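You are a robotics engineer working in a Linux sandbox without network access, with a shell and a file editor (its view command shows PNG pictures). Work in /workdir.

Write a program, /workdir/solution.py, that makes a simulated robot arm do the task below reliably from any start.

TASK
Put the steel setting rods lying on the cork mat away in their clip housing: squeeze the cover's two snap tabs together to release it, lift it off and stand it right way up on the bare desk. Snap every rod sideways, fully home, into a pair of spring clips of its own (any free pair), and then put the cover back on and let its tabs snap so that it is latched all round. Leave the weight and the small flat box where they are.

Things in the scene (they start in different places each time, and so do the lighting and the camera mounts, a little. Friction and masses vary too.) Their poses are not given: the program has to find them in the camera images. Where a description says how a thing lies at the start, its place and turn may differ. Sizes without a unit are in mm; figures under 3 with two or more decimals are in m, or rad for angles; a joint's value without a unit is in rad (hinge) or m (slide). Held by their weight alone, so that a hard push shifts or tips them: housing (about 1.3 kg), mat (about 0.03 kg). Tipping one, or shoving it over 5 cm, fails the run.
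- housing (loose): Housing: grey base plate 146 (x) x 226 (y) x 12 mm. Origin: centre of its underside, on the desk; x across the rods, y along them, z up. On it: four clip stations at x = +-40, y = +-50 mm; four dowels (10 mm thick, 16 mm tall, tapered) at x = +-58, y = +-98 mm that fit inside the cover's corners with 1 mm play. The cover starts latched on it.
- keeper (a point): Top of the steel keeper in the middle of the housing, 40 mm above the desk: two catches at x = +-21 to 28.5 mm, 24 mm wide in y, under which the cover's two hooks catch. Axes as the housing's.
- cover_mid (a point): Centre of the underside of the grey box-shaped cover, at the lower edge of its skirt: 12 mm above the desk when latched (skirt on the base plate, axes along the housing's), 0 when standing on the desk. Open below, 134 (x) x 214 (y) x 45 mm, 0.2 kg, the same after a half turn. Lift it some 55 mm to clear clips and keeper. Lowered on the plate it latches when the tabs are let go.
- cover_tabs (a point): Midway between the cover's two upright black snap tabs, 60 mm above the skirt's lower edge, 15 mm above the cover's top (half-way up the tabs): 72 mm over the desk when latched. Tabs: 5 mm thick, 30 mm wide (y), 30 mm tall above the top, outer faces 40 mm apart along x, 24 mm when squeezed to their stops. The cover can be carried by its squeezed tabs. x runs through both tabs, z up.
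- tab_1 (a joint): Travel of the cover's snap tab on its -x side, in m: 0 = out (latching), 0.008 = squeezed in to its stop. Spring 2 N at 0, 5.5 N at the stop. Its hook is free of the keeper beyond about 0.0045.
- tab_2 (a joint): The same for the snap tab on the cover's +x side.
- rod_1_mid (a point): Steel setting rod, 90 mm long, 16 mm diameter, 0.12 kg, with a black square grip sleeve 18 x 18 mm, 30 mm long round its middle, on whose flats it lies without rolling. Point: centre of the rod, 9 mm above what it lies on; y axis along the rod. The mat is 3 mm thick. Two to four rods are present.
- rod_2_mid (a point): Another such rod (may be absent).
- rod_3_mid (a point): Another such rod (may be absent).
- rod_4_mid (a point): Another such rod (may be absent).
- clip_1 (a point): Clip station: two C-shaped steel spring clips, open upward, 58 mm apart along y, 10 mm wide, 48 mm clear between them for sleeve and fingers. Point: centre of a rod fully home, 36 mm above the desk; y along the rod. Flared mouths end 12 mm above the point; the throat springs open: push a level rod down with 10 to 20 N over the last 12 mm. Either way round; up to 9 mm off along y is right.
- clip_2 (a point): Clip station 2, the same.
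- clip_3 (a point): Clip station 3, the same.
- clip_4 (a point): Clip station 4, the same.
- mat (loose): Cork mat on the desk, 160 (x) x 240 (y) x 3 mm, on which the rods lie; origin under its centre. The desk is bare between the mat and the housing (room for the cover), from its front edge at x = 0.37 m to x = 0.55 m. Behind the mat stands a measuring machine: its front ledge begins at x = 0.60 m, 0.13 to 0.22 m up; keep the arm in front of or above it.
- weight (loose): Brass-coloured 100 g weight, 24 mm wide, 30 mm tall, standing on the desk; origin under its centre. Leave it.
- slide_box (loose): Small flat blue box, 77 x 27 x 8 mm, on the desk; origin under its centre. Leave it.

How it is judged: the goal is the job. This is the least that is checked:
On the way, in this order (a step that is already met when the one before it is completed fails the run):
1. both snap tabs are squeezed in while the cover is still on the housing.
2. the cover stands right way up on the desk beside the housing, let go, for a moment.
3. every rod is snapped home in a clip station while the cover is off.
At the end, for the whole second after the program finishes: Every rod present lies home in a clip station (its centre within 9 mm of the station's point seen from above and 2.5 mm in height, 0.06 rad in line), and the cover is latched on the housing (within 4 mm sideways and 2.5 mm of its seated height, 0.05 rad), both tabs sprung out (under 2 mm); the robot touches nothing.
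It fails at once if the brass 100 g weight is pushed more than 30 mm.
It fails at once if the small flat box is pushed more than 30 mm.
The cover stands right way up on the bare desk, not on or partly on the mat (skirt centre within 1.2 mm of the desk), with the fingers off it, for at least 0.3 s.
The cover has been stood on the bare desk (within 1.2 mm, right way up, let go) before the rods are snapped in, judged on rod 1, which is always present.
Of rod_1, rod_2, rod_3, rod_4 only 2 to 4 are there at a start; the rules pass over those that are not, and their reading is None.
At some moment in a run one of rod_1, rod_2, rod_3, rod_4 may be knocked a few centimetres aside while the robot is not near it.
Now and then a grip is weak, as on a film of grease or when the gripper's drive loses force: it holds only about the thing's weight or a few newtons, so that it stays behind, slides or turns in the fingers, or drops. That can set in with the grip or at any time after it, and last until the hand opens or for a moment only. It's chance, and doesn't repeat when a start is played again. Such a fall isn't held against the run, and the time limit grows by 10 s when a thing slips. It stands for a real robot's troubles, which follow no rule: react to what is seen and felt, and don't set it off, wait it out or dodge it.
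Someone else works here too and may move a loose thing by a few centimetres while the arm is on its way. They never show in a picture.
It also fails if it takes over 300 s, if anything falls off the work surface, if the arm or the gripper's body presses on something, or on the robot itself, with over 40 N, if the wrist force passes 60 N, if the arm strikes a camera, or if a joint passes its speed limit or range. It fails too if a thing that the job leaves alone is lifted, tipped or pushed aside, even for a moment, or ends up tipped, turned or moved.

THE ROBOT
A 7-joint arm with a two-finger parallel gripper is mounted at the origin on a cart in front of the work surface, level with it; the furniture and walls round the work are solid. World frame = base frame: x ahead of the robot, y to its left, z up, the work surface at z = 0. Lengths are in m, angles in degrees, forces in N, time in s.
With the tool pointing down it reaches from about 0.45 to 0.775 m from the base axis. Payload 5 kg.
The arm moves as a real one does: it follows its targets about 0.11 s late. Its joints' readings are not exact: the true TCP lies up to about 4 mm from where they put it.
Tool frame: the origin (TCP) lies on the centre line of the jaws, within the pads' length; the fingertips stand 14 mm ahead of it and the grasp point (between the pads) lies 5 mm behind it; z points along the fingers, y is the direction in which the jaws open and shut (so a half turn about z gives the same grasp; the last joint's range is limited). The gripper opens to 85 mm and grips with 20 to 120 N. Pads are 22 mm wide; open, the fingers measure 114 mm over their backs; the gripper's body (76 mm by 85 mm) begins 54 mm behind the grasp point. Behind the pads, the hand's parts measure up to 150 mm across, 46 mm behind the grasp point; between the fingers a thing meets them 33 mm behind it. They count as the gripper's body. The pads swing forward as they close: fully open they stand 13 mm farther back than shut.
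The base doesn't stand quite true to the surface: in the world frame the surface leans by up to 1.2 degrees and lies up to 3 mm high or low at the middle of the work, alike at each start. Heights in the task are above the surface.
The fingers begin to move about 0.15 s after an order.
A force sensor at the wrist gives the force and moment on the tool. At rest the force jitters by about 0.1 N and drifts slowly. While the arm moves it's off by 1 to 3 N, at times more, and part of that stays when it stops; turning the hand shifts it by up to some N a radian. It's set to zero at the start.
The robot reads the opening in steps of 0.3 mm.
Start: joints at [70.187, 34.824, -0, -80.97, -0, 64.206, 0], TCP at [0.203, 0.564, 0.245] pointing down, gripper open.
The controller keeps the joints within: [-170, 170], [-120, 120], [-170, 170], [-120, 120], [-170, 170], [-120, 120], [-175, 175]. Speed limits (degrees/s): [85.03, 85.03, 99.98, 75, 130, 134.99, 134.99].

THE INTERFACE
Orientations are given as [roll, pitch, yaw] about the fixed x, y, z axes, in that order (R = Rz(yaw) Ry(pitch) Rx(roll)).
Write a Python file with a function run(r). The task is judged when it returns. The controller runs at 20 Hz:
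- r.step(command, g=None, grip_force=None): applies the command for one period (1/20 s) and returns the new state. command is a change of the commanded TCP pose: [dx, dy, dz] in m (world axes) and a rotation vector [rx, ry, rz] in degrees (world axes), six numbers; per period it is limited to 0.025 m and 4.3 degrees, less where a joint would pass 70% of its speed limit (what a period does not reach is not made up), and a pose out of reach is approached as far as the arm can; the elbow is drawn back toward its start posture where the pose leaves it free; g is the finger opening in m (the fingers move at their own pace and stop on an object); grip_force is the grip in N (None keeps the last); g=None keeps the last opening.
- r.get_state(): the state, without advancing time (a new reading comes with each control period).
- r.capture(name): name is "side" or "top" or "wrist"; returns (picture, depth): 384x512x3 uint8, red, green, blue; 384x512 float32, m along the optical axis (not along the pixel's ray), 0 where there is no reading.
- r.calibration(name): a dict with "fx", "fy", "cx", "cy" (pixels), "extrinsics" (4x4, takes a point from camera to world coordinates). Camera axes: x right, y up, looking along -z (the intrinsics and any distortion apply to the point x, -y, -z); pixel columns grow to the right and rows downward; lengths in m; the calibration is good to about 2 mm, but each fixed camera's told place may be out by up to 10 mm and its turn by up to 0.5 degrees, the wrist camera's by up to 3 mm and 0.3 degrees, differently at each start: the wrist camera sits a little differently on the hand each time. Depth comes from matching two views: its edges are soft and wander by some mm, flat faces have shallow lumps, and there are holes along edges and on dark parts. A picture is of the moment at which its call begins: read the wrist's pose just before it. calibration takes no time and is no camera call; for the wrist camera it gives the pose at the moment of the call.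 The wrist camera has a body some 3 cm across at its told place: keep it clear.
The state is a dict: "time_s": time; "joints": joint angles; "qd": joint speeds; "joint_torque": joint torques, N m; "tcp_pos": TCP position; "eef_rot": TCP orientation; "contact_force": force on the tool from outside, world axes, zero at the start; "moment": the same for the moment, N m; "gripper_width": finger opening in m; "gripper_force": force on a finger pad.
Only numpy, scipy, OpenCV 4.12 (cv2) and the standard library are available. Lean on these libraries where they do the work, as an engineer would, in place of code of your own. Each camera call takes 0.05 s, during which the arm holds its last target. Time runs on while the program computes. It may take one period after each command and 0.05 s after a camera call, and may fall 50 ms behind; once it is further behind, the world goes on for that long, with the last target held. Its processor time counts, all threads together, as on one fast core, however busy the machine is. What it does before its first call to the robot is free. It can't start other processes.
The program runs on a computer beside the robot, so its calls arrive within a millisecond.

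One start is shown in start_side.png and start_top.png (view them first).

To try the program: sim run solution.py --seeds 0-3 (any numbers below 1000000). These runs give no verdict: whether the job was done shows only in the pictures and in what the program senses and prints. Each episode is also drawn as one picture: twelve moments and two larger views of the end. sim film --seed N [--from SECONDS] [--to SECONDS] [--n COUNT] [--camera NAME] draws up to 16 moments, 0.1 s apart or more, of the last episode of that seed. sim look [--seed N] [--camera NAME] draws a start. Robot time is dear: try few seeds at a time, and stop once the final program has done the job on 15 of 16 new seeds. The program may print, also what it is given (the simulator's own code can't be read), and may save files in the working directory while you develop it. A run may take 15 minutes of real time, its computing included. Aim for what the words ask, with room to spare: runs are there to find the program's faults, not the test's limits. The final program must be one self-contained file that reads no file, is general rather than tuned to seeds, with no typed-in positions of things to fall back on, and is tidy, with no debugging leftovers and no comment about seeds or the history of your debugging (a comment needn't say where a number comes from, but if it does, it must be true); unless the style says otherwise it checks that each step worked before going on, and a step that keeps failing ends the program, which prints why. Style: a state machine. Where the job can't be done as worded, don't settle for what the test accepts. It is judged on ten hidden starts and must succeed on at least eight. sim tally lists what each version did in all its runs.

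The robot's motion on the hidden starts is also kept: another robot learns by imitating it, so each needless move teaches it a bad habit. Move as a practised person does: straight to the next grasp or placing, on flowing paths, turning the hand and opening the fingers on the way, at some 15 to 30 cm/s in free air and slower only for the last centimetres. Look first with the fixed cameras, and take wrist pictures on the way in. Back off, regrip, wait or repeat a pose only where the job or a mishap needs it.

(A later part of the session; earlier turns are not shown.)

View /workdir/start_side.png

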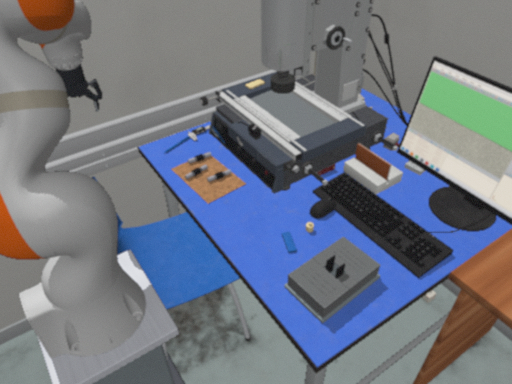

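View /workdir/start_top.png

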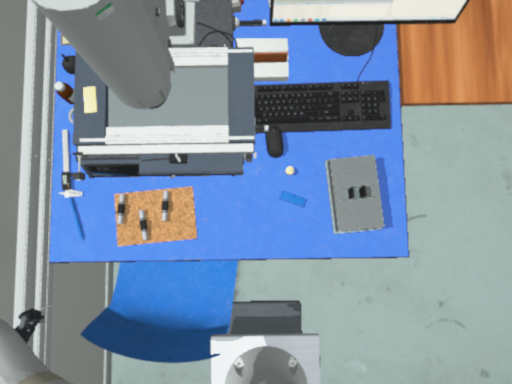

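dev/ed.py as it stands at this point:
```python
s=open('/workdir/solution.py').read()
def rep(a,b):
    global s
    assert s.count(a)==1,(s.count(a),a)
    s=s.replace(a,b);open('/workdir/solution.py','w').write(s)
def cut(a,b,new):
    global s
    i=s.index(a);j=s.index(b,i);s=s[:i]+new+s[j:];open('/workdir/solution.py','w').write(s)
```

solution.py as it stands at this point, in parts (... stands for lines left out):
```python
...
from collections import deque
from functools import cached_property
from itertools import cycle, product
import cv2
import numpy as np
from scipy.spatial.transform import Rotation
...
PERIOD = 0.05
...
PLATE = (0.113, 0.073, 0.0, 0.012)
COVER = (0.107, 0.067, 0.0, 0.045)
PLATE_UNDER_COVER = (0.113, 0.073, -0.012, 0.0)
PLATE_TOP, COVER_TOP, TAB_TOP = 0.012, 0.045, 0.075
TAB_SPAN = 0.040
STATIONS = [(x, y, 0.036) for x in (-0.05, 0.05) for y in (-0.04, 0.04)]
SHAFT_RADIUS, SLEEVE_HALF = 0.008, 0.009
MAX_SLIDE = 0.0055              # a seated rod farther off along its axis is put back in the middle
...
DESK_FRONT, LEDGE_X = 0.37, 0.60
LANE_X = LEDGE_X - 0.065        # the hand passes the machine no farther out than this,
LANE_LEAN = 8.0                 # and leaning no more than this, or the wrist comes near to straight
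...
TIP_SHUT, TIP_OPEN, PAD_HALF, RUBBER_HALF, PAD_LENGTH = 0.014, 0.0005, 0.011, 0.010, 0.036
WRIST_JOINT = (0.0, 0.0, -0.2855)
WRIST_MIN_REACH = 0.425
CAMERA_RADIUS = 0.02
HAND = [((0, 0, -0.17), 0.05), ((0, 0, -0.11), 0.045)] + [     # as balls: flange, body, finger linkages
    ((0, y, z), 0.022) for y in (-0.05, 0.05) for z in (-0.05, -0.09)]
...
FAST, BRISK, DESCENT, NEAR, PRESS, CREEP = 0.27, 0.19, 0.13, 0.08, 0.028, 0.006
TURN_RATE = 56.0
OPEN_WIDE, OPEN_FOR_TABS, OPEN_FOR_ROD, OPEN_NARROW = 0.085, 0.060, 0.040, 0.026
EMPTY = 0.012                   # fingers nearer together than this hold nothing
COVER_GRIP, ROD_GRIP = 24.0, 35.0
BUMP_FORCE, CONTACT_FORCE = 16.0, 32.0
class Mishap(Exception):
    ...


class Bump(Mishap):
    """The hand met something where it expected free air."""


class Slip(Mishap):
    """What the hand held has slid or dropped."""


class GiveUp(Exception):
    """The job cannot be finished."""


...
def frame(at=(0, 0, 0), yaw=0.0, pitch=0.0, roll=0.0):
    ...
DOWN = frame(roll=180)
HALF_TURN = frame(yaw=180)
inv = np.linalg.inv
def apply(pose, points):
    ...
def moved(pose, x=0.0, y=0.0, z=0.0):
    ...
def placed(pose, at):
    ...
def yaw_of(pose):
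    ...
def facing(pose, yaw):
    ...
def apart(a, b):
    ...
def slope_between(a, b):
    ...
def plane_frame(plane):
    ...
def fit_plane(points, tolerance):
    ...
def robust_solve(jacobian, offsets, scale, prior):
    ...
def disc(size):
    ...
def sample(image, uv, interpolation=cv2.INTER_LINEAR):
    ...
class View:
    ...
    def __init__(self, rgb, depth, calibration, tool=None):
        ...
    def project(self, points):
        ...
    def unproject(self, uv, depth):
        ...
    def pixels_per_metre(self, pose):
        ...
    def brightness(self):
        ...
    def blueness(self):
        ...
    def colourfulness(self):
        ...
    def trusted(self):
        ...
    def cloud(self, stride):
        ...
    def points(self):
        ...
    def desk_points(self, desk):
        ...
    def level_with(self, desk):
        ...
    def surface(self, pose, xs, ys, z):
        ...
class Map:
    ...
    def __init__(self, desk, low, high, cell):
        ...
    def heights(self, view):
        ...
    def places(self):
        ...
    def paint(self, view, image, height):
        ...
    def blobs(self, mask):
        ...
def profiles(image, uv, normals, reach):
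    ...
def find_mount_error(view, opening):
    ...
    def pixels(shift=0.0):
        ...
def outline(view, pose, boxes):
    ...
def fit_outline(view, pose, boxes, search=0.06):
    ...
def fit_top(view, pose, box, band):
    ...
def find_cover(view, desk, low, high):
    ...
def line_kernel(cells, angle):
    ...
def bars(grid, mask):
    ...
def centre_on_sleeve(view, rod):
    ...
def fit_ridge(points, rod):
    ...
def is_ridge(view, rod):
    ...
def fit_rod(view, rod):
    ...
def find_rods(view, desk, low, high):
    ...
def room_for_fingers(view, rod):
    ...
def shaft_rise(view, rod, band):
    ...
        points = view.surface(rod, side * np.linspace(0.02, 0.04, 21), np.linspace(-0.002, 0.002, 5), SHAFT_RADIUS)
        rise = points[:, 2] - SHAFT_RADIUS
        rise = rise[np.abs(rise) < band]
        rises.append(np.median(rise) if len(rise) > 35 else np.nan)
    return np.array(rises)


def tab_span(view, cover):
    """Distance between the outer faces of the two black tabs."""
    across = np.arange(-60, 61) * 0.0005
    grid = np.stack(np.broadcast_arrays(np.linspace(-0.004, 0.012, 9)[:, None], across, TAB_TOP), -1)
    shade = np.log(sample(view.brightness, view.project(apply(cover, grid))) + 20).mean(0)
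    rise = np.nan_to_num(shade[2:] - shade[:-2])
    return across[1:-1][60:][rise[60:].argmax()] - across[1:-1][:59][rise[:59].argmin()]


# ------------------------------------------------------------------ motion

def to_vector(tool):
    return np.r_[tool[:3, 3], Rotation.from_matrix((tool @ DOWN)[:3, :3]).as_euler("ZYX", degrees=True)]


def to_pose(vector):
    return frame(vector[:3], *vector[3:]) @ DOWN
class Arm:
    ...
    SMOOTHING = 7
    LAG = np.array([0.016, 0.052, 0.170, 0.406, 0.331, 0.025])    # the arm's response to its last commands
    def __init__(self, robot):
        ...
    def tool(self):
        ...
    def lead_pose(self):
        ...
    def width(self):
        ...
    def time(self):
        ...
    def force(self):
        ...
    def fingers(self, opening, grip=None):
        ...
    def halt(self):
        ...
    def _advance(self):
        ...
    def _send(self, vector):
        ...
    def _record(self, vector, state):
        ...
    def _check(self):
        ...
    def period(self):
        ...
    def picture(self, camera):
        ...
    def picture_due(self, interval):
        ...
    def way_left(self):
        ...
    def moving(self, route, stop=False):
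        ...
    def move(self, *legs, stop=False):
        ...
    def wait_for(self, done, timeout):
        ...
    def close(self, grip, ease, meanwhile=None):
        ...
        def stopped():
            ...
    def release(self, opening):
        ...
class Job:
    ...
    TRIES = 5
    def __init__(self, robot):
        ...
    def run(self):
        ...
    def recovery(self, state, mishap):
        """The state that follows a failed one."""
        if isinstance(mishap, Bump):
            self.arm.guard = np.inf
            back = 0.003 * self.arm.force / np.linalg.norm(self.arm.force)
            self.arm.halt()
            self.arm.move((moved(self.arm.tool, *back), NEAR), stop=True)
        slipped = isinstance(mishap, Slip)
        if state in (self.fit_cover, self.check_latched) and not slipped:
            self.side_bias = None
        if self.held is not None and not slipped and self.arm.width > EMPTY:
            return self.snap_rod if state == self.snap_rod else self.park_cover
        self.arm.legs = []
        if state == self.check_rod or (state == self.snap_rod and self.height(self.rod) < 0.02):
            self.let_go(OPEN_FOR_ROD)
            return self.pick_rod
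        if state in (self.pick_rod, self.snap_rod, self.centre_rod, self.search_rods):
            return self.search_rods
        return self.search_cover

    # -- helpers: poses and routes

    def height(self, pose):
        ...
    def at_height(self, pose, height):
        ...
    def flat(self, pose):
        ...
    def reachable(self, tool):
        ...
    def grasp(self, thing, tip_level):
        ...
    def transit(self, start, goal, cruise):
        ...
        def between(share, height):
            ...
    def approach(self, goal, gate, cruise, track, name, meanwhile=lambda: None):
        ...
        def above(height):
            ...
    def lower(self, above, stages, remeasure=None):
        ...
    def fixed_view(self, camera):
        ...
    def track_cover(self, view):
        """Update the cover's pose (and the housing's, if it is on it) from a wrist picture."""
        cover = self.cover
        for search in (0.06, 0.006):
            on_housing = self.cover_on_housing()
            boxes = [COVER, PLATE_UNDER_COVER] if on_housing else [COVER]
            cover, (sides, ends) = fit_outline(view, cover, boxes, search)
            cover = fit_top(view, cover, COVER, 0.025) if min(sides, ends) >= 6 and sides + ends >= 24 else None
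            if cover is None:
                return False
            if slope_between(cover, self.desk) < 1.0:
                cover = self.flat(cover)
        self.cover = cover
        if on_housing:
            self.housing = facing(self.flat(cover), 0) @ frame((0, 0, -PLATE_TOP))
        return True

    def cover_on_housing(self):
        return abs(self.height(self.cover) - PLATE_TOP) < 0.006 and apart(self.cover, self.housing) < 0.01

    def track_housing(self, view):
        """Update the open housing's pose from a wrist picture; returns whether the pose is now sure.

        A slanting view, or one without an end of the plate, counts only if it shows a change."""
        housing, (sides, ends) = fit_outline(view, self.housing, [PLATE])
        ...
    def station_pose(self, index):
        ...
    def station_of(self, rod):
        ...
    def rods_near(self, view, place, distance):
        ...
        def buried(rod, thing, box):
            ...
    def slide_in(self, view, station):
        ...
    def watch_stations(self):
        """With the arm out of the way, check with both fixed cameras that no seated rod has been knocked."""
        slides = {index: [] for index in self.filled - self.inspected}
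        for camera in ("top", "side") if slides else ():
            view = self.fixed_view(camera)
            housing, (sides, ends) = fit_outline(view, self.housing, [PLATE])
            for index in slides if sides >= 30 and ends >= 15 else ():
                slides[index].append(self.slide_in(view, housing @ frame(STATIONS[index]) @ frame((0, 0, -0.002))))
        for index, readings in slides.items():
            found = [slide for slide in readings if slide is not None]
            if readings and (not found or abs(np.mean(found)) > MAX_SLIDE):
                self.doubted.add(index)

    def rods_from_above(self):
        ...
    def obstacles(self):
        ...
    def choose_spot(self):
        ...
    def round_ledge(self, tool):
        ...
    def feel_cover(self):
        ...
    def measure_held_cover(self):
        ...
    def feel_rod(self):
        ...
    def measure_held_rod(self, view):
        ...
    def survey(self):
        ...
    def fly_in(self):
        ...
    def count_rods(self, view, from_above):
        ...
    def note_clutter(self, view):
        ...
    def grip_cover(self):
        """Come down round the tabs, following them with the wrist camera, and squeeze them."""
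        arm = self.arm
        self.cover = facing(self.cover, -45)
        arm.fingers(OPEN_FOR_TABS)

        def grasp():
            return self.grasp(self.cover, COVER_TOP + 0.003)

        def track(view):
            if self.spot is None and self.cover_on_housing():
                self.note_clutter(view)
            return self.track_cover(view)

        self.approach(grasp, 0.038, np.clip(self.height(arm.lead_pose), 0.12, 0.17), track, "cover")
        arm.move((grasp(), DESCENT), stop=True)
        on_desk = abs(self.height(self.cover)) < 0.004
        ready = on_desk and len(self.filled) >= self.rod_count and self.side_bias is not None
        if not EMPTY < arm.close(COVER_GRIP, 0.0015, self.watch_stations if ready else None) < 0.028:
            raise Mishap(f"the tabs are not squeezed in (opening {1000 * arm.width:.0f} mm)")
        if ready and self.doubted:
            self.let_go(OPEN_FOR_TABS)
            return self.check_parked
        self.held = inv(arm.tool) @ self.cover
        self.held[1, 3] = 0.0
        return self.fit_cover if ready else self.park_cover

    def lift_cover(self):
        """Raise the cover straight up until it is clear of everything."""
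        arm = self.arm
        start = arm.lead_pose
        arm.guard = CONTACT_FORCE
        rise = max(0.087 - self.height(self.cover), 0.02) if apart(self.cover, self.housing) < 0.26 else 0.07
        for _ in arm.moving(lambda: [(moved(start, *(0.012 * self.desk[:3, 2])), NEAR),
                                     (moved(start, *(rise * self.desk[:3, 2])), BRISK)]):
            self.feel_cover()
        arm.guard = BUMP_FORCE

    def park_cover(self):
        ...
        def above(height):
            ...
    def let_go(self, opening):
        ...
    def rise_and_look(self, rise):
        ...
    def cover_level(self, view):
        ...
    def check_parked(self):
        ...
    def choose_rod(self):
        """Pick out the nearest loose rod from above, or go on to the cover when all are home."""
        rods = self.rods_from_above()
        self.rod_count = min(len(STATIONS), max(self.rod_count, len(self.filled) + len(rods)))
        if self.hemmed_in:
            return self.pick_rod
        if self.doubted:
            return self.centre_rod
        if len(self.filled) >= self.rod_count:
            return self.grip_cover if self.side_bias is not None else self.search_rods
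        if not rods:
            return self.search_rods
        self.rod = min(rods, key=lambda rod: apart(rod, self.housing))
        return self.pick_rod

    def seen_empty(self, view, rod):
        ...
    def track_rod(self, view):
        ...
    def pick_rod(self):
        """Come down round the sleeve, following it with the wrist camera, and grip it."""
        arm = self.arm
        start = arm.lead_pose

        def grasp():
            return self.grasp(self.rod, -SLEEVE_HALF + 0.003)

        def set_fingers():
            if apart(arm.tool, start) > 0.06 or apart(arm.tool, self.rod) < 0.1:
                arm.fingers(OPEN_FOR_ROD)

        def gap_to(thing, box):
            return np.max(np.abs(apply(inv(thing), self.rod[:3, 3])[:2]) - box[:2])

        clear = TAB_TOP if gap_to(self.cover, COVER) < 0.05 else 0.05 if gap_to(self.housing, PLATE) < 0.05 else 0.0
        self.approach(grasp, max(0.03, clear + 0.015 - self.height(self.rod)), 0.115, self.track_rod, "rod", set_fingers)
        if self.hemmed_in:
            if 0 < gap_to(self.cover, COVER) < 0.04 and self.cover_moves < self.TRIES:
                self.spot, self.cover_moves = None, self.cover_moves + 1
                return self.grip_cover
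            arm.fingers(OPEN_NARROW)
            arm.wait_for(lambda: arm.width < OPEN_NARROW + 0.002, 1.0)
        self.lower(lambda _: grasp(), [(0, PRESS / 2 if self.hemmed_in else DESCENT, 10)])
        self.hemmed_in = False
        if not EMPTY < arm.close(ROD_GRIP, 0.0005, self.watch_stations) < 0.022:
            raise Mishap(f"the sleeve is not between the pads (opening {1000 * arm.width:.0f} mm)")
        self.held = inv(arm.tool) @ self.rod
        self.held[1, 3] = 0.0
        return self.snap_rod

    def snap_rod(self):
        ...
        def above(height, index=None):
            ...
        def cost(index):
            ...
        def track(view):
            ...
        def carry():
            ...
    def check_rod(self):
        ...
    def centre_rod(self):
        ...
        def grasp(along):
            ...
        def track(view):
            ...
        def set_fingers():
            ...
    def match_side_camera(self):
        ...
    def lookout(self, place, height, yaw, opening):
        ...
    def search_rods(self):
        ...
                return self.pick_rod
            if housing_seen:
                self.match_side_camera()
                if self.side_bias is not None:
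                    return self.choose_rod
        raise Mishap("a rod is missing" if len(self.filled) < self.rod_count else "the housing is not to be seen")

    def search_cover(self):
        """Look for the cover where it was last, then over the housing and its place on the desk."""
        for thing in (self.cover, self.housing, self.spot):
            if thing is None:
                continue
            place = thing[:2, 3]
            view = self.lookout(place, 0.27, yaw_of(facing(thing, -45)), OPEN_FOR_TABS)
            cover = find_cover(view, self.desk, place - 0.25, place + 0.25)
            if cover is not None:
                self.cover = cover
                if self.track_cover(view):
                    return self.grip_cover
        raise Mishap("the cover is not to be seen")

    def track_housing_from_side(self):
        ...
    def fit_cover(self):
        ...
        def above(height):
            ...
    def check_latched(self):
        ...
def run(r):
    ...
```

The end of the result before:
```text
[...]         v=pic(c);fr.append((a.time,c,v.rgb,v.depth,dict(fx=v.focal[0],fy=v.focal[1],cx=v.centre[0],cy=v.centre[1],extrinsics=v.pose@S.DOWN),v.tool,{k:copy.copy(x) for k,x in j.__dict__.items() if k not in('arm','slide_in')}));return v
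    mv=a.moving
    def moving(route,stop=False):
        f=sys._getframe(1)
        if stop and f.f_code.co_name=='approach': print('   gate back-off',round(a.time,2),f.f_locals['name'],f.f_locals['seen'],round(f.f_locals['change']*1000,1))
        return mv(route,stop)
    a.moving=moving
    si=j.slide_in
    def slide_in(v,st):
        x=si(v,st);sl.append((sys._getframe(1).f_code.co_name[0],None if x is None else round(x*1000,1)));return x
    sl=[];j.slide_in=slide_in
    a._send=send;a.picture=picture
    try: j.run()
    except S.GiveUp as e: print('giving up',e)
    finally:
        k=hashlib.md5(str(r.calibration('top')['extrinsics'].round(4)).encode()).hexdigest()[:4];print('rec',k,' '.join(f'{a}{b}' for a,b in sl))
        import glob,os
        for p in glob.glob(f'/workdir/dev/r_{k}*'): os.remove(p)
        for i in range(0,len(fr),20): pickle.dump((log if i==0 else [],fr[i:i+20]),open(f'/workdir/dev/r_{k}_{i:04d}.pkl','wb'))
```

```bash
cd /workdir/dev && ls | head -100; cat L.py; cat injB.py; sim tally | tail -30
```

```text
L.py
a.png
a0.png
a1.png
b.png
e1.pkl
ed.py
ex1.py
ex2.py
g0.pkl
g1.pkl
g2.pkl
g3.pkl
g4.pkl
g5.pkl
g6.pkl
g7.pkl
grab.py
injA.py
injB.py
injC.py
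m.py
pics
r.sh
r_15d2_0000.pkl
r_15d2_0020.pkl
r_15d2_0040.pkl
r_1aa0_0000.pkl
r_1aa0_0020.pkl
r_234d_0000.pkl
r_2c1e_0000.pkl
r_2c1e_0020.pkl
r_2c1e_0040.pkl
r_2c1e_0060.pkl
r_4365_0000.pkl
r_4365_0020.pkl
r_4365_0040.pkl
r_4365_0060.pkl
r_594d_0000.pkl
r_594d_0020.pkl
r_594d_0040.pkl
r_594d_0060.pkl
r_594d_0080.pkl
r_594d_0100.pkl
r_74a2_0000.pkl
r_74a2_0020.pkl
r_74a2_0040.pkl
r_74a2_0060.pkl
r_8c74_0000.pkl
r_914a_0000.pkl
r_914a_0020.pkl
r_914a_0040.pkl
r_939b_0000.pkl
r_939b_0020.pkl
r_939b_0040.pkl
r_99eb_0000.pkl
r_99eb_0020.pkl
r_99eb_0040.pkl
r_99eb_0060.pkl
r_ab1b_0000.pkl
r_ab1b_0020.pkl
r_ab1b_0040.pkl
r_ad7d_0000.pkl
r_ad7d_0020.pkl
r_ad7d_0040.pkl
r_ad7d_0060.pkl
r_adfa_0000.pkl
r_adfa_0020.pkl
r_adfa_0040.pkl
r_af0b_0000.pkl
r_af0b_0020.pkl
r_af0b_0040.pkl
r_af0b_0060.pkl
r_af0b_0080.pkl
r_af0b_0100.pkl
r_ce21_0000.pkl
r_d129_0000.pkl
r_d129_0020.pkl
r_d129_0040.pkl
r_ec64_0000.pkl
r_ec64_0020.pkl
r_ec64_0040.pkl
r_efd5_0000.pkl
r_efd5_0020.pkl
r_efd5_0040.pkl
r_efd5_0060.pkl
r_f6fc_0000.pkl
r_f6fc_0020.pkl
r_f6fc_0040.pkl
r_f74b_0000.pkl
r_f74b_0020.pkl
r_f74b_0040.pkl
r_fe54_0000.pkl
r_fe54_0020.pkl
r_fe54_0040.pkl
r_fe54_0060.pkl
rec.py
sp.py
t1.py
t2.py
import sys,pickle; sys.path.insert(0,'/workdir')
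from solution import *
np.set_printoptions(precision=1,suppress=True,linewidth=220)
import glob
def load(k):
    d=[pickle.load(open(p,'rb')) for p in sorted(glob.glob(f'/workdir/dev/r_{k}_*.pkl'))]
    return d[0][0],[f for x in d for f in x[1]]
def P(p): return None if p is None else np.r_[p[:3,3]*1000,Rotation.from_matrix(p[:3,:3]).as_euler('ZYX',degrees=True)]
def view(f): return View(f[2],f[3],f[4],f[5])
def job(f):
    j=Job.__new__(Job);j.__dict__.update(f[6]);return j
if __name__=='__main__':
    log,fr=load(sys.argv[2]);t0,t1=float(sys.argv[3]),float(sys.argv[4])
    if sys.argv[1]=='log':
        for v,s,g in log[::int(sys.argv[5]) if len(sys.argv)>5 else 1]:
            if t0<=s['time_s']<=t1: print(f"{s['time_s']:.2f}",s['tcp_pos']*1000,v[3:],s['contact_force'],s['moment']*10,round(s['gripper_width']*1000,1),round(s['gripper_force']))
    else:
        ims=[];F=[f for f in fr if t0<=f[0]<=t1];F=F[::1+(len(F)-1)//16]
        for f in F:
            a=f[2][:,:,::-1].copy();cv2.putText(a,f'{f[0]:.2f}',(5,25),0,.8,(0,255,255),2);ims.append(a)
            print(f'{f[0]:.2f}',f[1],*[f'{n}{P(f[6][n])}' for n in('housing','cover','rod','held')])
        while len(ims)%4: ims.append(0*a)
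        cv2.imwrite('/workdir/dev/a.png',np.vstack([np.hstack(ims[i:i+4]) for i in range(0,len(ims),4)]))
import sys,pickle,hashlib,copy; sys.path.insert(0,'/workdir')
import solution as S, numpy as np
def run(r):
    log=[];fr=[]
    j=S.Job(r);a=j.arm;snd=a._send;pic=a.picture
    def send(v):
        try: snd(v)
        finally:
            log.append((v,a.state,a.opening));e=(a.sent[-1]-v)[:3]*1000
            if abs(e).max()>.7: print('   drift',round(a.time,2),e.round(1),a.state['joints'].round(),a.state['qd'].round())
    def picture(c):
        v=pic(c);fr.append((a.time,c,v.rgb,v.depth,dict(fx=v.focal[0],fy=v.focal[1],cx=v.centre[0],cy=v.centre[1],extrinsics=v.pose@S.DOWN),v.tool,{k:copy.copy(x) for k,x in j.__dict__.items() if k not in('arm','slide_in')}));return v
    mv=a.moving
    def moving(route,stop=False):
        f=sys._getframe(1)
        if stop and f.f_code.co_name=='approach': print('   gate back-off',round(a.time,2),f.f_locals['name'],f.f_locals['seen'],round(f.f_locals['change']*1000,1))
        return mv(route,stop)
    a.moving=moving
    si=j.slide_in
    def slide_in(v,st):
        x=si(v,st);sl.append((sys._getframe(1).f_code.co_name[0],None if x is None else round(x*1000,1)));return x
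    sl=[];j.slide_in=slide_in
    a._send=send;a.picture=picture
    C=[lambda p,c:c and p[2]>.11, lambda p,c:c and p[1]>-.1 and p[2]>.11, lambda p,c:c and len(j.filled)>1 and p[1]<-.08 and p[2]>.11,lambda p,c:c and len(j.filled)>1 and S.apart(a.tool,j.housing)<.01 and j.side_bias is not None and p[2]>.1]
    st={'n':0,'k':0};step=r.step
    class R:
        def __getattr__(s,n): return getattr(r,n)
        def step(s,c,g=None,grip_force=None):
            p=a.tool[:3,3]
            if st['k']<len(C) and st['n']==0 and j.held is not None and a.width>.012 and a.width<.03 and C[st['k']](p,j.held[2,3]>.03):
                st['k']+=1;st['n']=3;print('   INJECT drop',round(a.time,2),p.round(3))
            if st['n']>0: st['n']-=1;g=.06
            return step(c,g=g,grip_force=grip_force)
    a.robot=R()

    try: j.run()
    except S.GiveUp as e: print('giving up',e)
    finally:
        k=hashlib.md5(str(r.calibration('top')['extrinsics'].round(4)).encode()).hexdigest()[:4];print('rec',k,' '.join(f'{a}{b}' for a,b in sl))
        import glob,os
        for p in glob.glob(f'/workdir/dev/r_{k}*'): os.remove(p)
        for i in range(0,len(fr),20): pickle.dump((log if i==0 else [],fr[i:i+20]),open(f'/workdir/dev/r_{k}_{i:04d}.pkl','wb'))
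version 1, dev/grab.py: 8 runs, on seeds 0-7; peak wrist force 0 N, highest fall 0 mm, largest shift of a thing to be left alone 0 mm
version 2, dev/ex1.py: 1 runs, on seeds 0; peak wrist force 38 N, highest fall 0 mm, largest shift of a thing to be left alone 0 mm
version 3, dev/ex2.py: 4 runs, on seeds 0,4; peak wrist force 21 N, highest fall 0 mm, largest shift of a thing to be left alone 0 mm
version 4, dev/rec.py: 3 runs, on seeds 0; peak wrist force 33 N, highest fall 35 mm, largest shift of a thing to be left alone 0 mm
version 5, dev/rec.py: 5 runs, on seeds 0-3; peak wrist force 64 N, highest fall 29 mm, largest shift of a thing to be left alone 0 mm
version 6, dev/rec.py: 1 runs, on seeds 1; peak wrist force 28 N, highest fall 0 mm, largest shift of a thing to be left alone 0 mm
version 7, dev/rec.py: 5 runs, on seeds 1,4-7; peak wrist force 28 N, highest fall 0 mm, largest shift of a thing to be left alone 0 mm
version 8, dev/rec.py: 4 runs, on seeds 7-10; peak wrist force 22 N, highest fall 0 mm, largest shift of a thing to be left alone 0 mm
version 9, dev/rec.py: 6 runs, on seeds 9,11-14; peak wrist force 24 N, highest fall 0 mm, largest shift of a thing to be left alone 0 mm
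version 10, dev/injA.py: 6 runs, on seeds 20-21,27; peak wrist force 61 N, highest fall 32 mm, largest shift of a thing to be left alone 14 mm
version 11, dev/injB.py: 4 runs, on seeds 22-23; peak wrist force 62 N, highest fall 28 mm, largest shift of a thing to be left alone 1 mm
version 12, dev/injC.py: 3 runs, on seeds 24-25; peak wrist force 28 N, highest fall 0 mm, largest shift of a thing to be left alone 0 mm
The program as it stands hasn't run.
```

```bash
cd /workdir/dev && cp ../solution.py sol_before_final.py && cat > t9.py <<'E'
from L import *
import os
keys=sorted({os.path.basename(p)[2:6] for p in glob.glob('r_*')})
rows=[]
for k in keys:
    log,fr=load(k);f=fr[-1];j=job(f)
    if f[1]!='wrist' or j.cover is None or len(j.filled)<2: continue
    v=view(f)
    if not j.track_cover(v) or abs(j.height(j.cover)-.012)>.003: continue
    across=np.arange(-60,61)*.0005
    grid=np.stack(np.broadcast_arrays(np.linspace(-0.004,0.012,9)[:,None],across,TAB_TOP),-1)
    b=sample(v.brightness,v.project(apply(j.cover,grid))).mean(0)
    print(k,round(tab_span(v,j.cover)*1000,1),b[10:40:2].round().astype(int),b[82:112:2].round().astype(int))
E
python3 t9.py
```

```text
15d2 40.0 [183 181 180 170 148  82  25  25  25  27  21  14  12  20  37] [123 123 118  50  14  21  26  26  25  25 110 107  97 119 118]
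Traceback (most recent call last):
  File "/workdir/dev/t9.py", line 6, in <module>
    log,fr=load(k);f=fr[-1];j=job(f)
           ~~~~^^^
  File "/workdir/dev/L.py", line 6, in load
    d=[pickle.load(open(p,'rb')) for p in sorted(glob.glob(f'/workdir/dev/r_{k}_*.pkl'))]
       ~~~~~~~~~~~^^^^^^^^^^^^^^
EOFError: Ran out of input
```

```bash
cd /workdir/dev && sed -i 's/    log,fr=load(k);f=fr\[-1\];j=job(f)/    try: log,fr=load(k)\n    except EOFError: continue\n    f=fr[-1];j=job(f)/' t9.py && python3 t9.py; df -h . | tail -1; du -sh .
```

```text
15d2 40.0 [183 181 180 170 148  82  25  25  25  27  21  14  12  20  37] [123 123 118  50  14  21  26  26  25  25 110 107  97 119 118]
2c1e 40.0 [103 103 103 103 102  64  25  26  26  26  25  24  24  35  53] [108 109  85  37  24  26  26  25  26  37  84  89 102 103 104]
4365 42.5 [86 86 86 86 84 56 15 17 16 17 16 11 11 18 35] [ 88  88  80  35  10  20  31  37  48  42  81  71 121 158 157]
594d 42.5 [139 139 139 139 138  83  34  47  45  42  35  25  25  23  36] [ 91  91  82  36  15  34  46  42  39  38  78  86 139 162 163]
74a2 42.0 [134 134 133 130 117  75  26  28  28  30  23  12  14  26  50] [ 81  78  46  19  13  24  29  32  31  30  62  76 151 152 153]
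914a 40.5 [103  98 102 105  97  71  41  42  40  40  36  33  33  46  62] [102 100  68  31  21  24  26  25  24  30  79  78  91  92  92]
939b 40.0 [77 76 77 76 77 54 17 18 18 18 18 16 16 24 43] [112 112 104  37  16  17  18  18  17  34 105  89 122 139 137]
99eb 40.5 [220 220 220 220 220 127  72  88  87  84  59  46  47  51  62] [100 100  91  56  42  44  44  44  43  58 154 151 176 191 179]
ab1b 40.5 [125 130 129 129 123  46  21  23  25  27  15   8   8  18  37] [115 118  96  32   8  21  26  26  27  32 120  91 110 134 132]
ad7d 40.5 [117 117 121 126 112  50  23  25  25  24  16   7   9  18  36] [101  91  38  10   8  20  24  24  22  33 114 106 139 140 148]
adfa 40.0 [109 109 110 110 108  80  26  24  25  25  21  13  14  30  64] [151 151 102  37  13  23  25  25  25  34 110 110 109 111 111]
af0b 40.5 [109 108 109 109 105  58  17  16  16  17  14  10  11  23  42] [103 101  78  29  11  18  21  20  19  26  82  76 152 163 161]
d129 40.5 [95 96 95 95 95 62 29 28 29 29 26 21 22 31 52] [129 129 116  51  24  30  32  32  31  45 117  93  90  97  97]
ec64 40.0 [126 126 126 126 126 111  48  39  39  39  38  33  32  35  55] [121 121 121  82  35  35  39  39  39  38  77  98 103 116 117]
efd5 40.0 [96 97 96 96 96 76 29 32 34 34 33 23 21 27 45] [115 115 106  49  13  24  33  34  34  38  96 102 126 160 160]
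f6fc 40.5 [134 135 137 145 146  99  42  44  46  45  42  34  34  37  49] [139 138 123  63  37  44  48  47  46  49 115 113 126 147 147]
f74b 40.5 [143 142 143 142 142  81  43  43  42  38  28  29  28  33  48] [94 96 91 55 37 41 40 39 37 38 90 85 85 90 90]
/dev/vda        252G  4.1G   78G   6% /
1.7G	.
```

```bash
cd /workdir/dev && cat > e.py <<'E'
from ed import *
cut('def tab_span','# ------------------------------------------------------------------ motion','''def tab_span(view, cover):
    """Distance between the outer faces of the two black tabs."""
    across, span = np.arange(61) * 0.0005, 0.0
    for side in (-1, 1):
        grid = np.stack(np.broadcast_arrays(np.linspace(-0.004, 0.012, 9)[:, None], side * across, TAB_TOP), -1)
        shade = sample(view.brightness, view.project(apply(cover, grid))).mean(0)
        black = shade < 0.64 * shade.min() + 0.36 * shade[-8:].mean()
        span += np.max(across[black], initial=0.0) + 0.00025
    return span


''')
rep("arm.close(ROD_GRIP, 0.0005, self.watch_stations) < 0.022","arm.close(ROD_GRIP, 0.0005, self.watch_stations) < 0.027")
rep('''        slides = {index: [] for index in self.filled - self.inspected}
        for camera in ("top", "side") if slides else ():
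''','''        slides = {index: [] for index in self.filled - self.inspected}
        if not slides or apart(self.arm.tool, self.housing) < 0.16:
            return
        for camera in ("top", "side"):
''')
rep('''            on_housing = self.cover_on_housing()
''','''            on_housing = self.on_housing(cover)
''')
rep('''    def cover_on_housing(self):
        return abs(self.height(self.cover) - PLATE_TOP) < 0.006 and apart(self.cover, self.housing) < 0.01
''','''    def on_housing(self, cover):
        """Whether the cover at this pose sits on the plate; the two may have been moved together."""
        near = min(apart(cover, self.housing), apart(self.cover, self.housing)) < 0.01
        return near and abs(self.height(cover) - PLATE_TOP) < 0.006
''')
rep("self.spot is None and self.cover_on_housing()","self.spot is None and self.on_housing(self.cover)")
rep('''        self.cover = cover
        if on_housing:
''','''        on_housing = self.on_housing(cover)
        self.cover = cover
        if on_housing:
''')
rep('''            on_housing = self.on_housing(cover)
            boxes = [COVER, PLATE_UNDER_COVER] if on_housing else [COVER]
''','''            boxes = [COVER, PLATE_UNDER_COVER] if self.on_housing(cover) else [COVER]
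''')
rep('''            raise Mishap(f"the tabs are not squeezed''','''            raise Slip(f"the tabs are not squeezed''')
rep('''    """What the hand held has slid or dropped."""''','''    """The grip has failed: the thing has stayed behind, slid or dropped."""''')
rep('''            return self.search_rods
        return self.search_cover
''','''            return self.search_rods
        if state == self.search_cover or (state == self.grip_cover and not slipped):
            return self.search_cover
        return self.glance_at_cover
''')
rep('''(rise * self.desk[:3, 2])), BRISK)]):
            self.feel_cover()
        arm.guard = BUMP_FORCE
''','''(rise * self.desk[:3, 2])), BRISK)]):
            if arm.width < EMPTY:
                raise Slip("the cover stayed behind")
        arm.guard = BUMP_FORCE
''')
rep('''    def search_cover(self):
''','''    def glance_at_cover(self):
        """Open the hand and see whether the cover is still right below it."""
        arm = self.arm
        arm.guard = CONTACT_FORCE
        self.let_go(OPEN_FOR_TABS)
        rise = self.height(self.cover) + TAB_TOP + 0.05 - self.height(arm.lead_pose)
        arm.move((moved(arm.lead_pose, *(max(rise, 0) * self.desk[:3, 2])), BRISK), stop=True)
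        return self.grip_cover if self.track_cover(arm.picture("wrist")) else self.search_cover

    def search_cover(self):
''')
E
python3 e.py && python3 t9.py | cut -c1-10 | tr '\n' ' '; awk 'length>120{print FNR": "length}' ../solution.py; python3 -m pyflakes ../solution.py
```

```text
15d2 40.0  2c1e 40.0  4365 40.5  594d 40.5  74a2 41.5  914a 40.5  939b 40.0  99eb 40.0  ab1b 40.0  ad7d 40.0  adfa 40.0  af0b 40.5  d129 40.0  ec64 40.0  efd5 40.0  f6fc 40.0  f74b 40.0  787: 125
1239: 121
```

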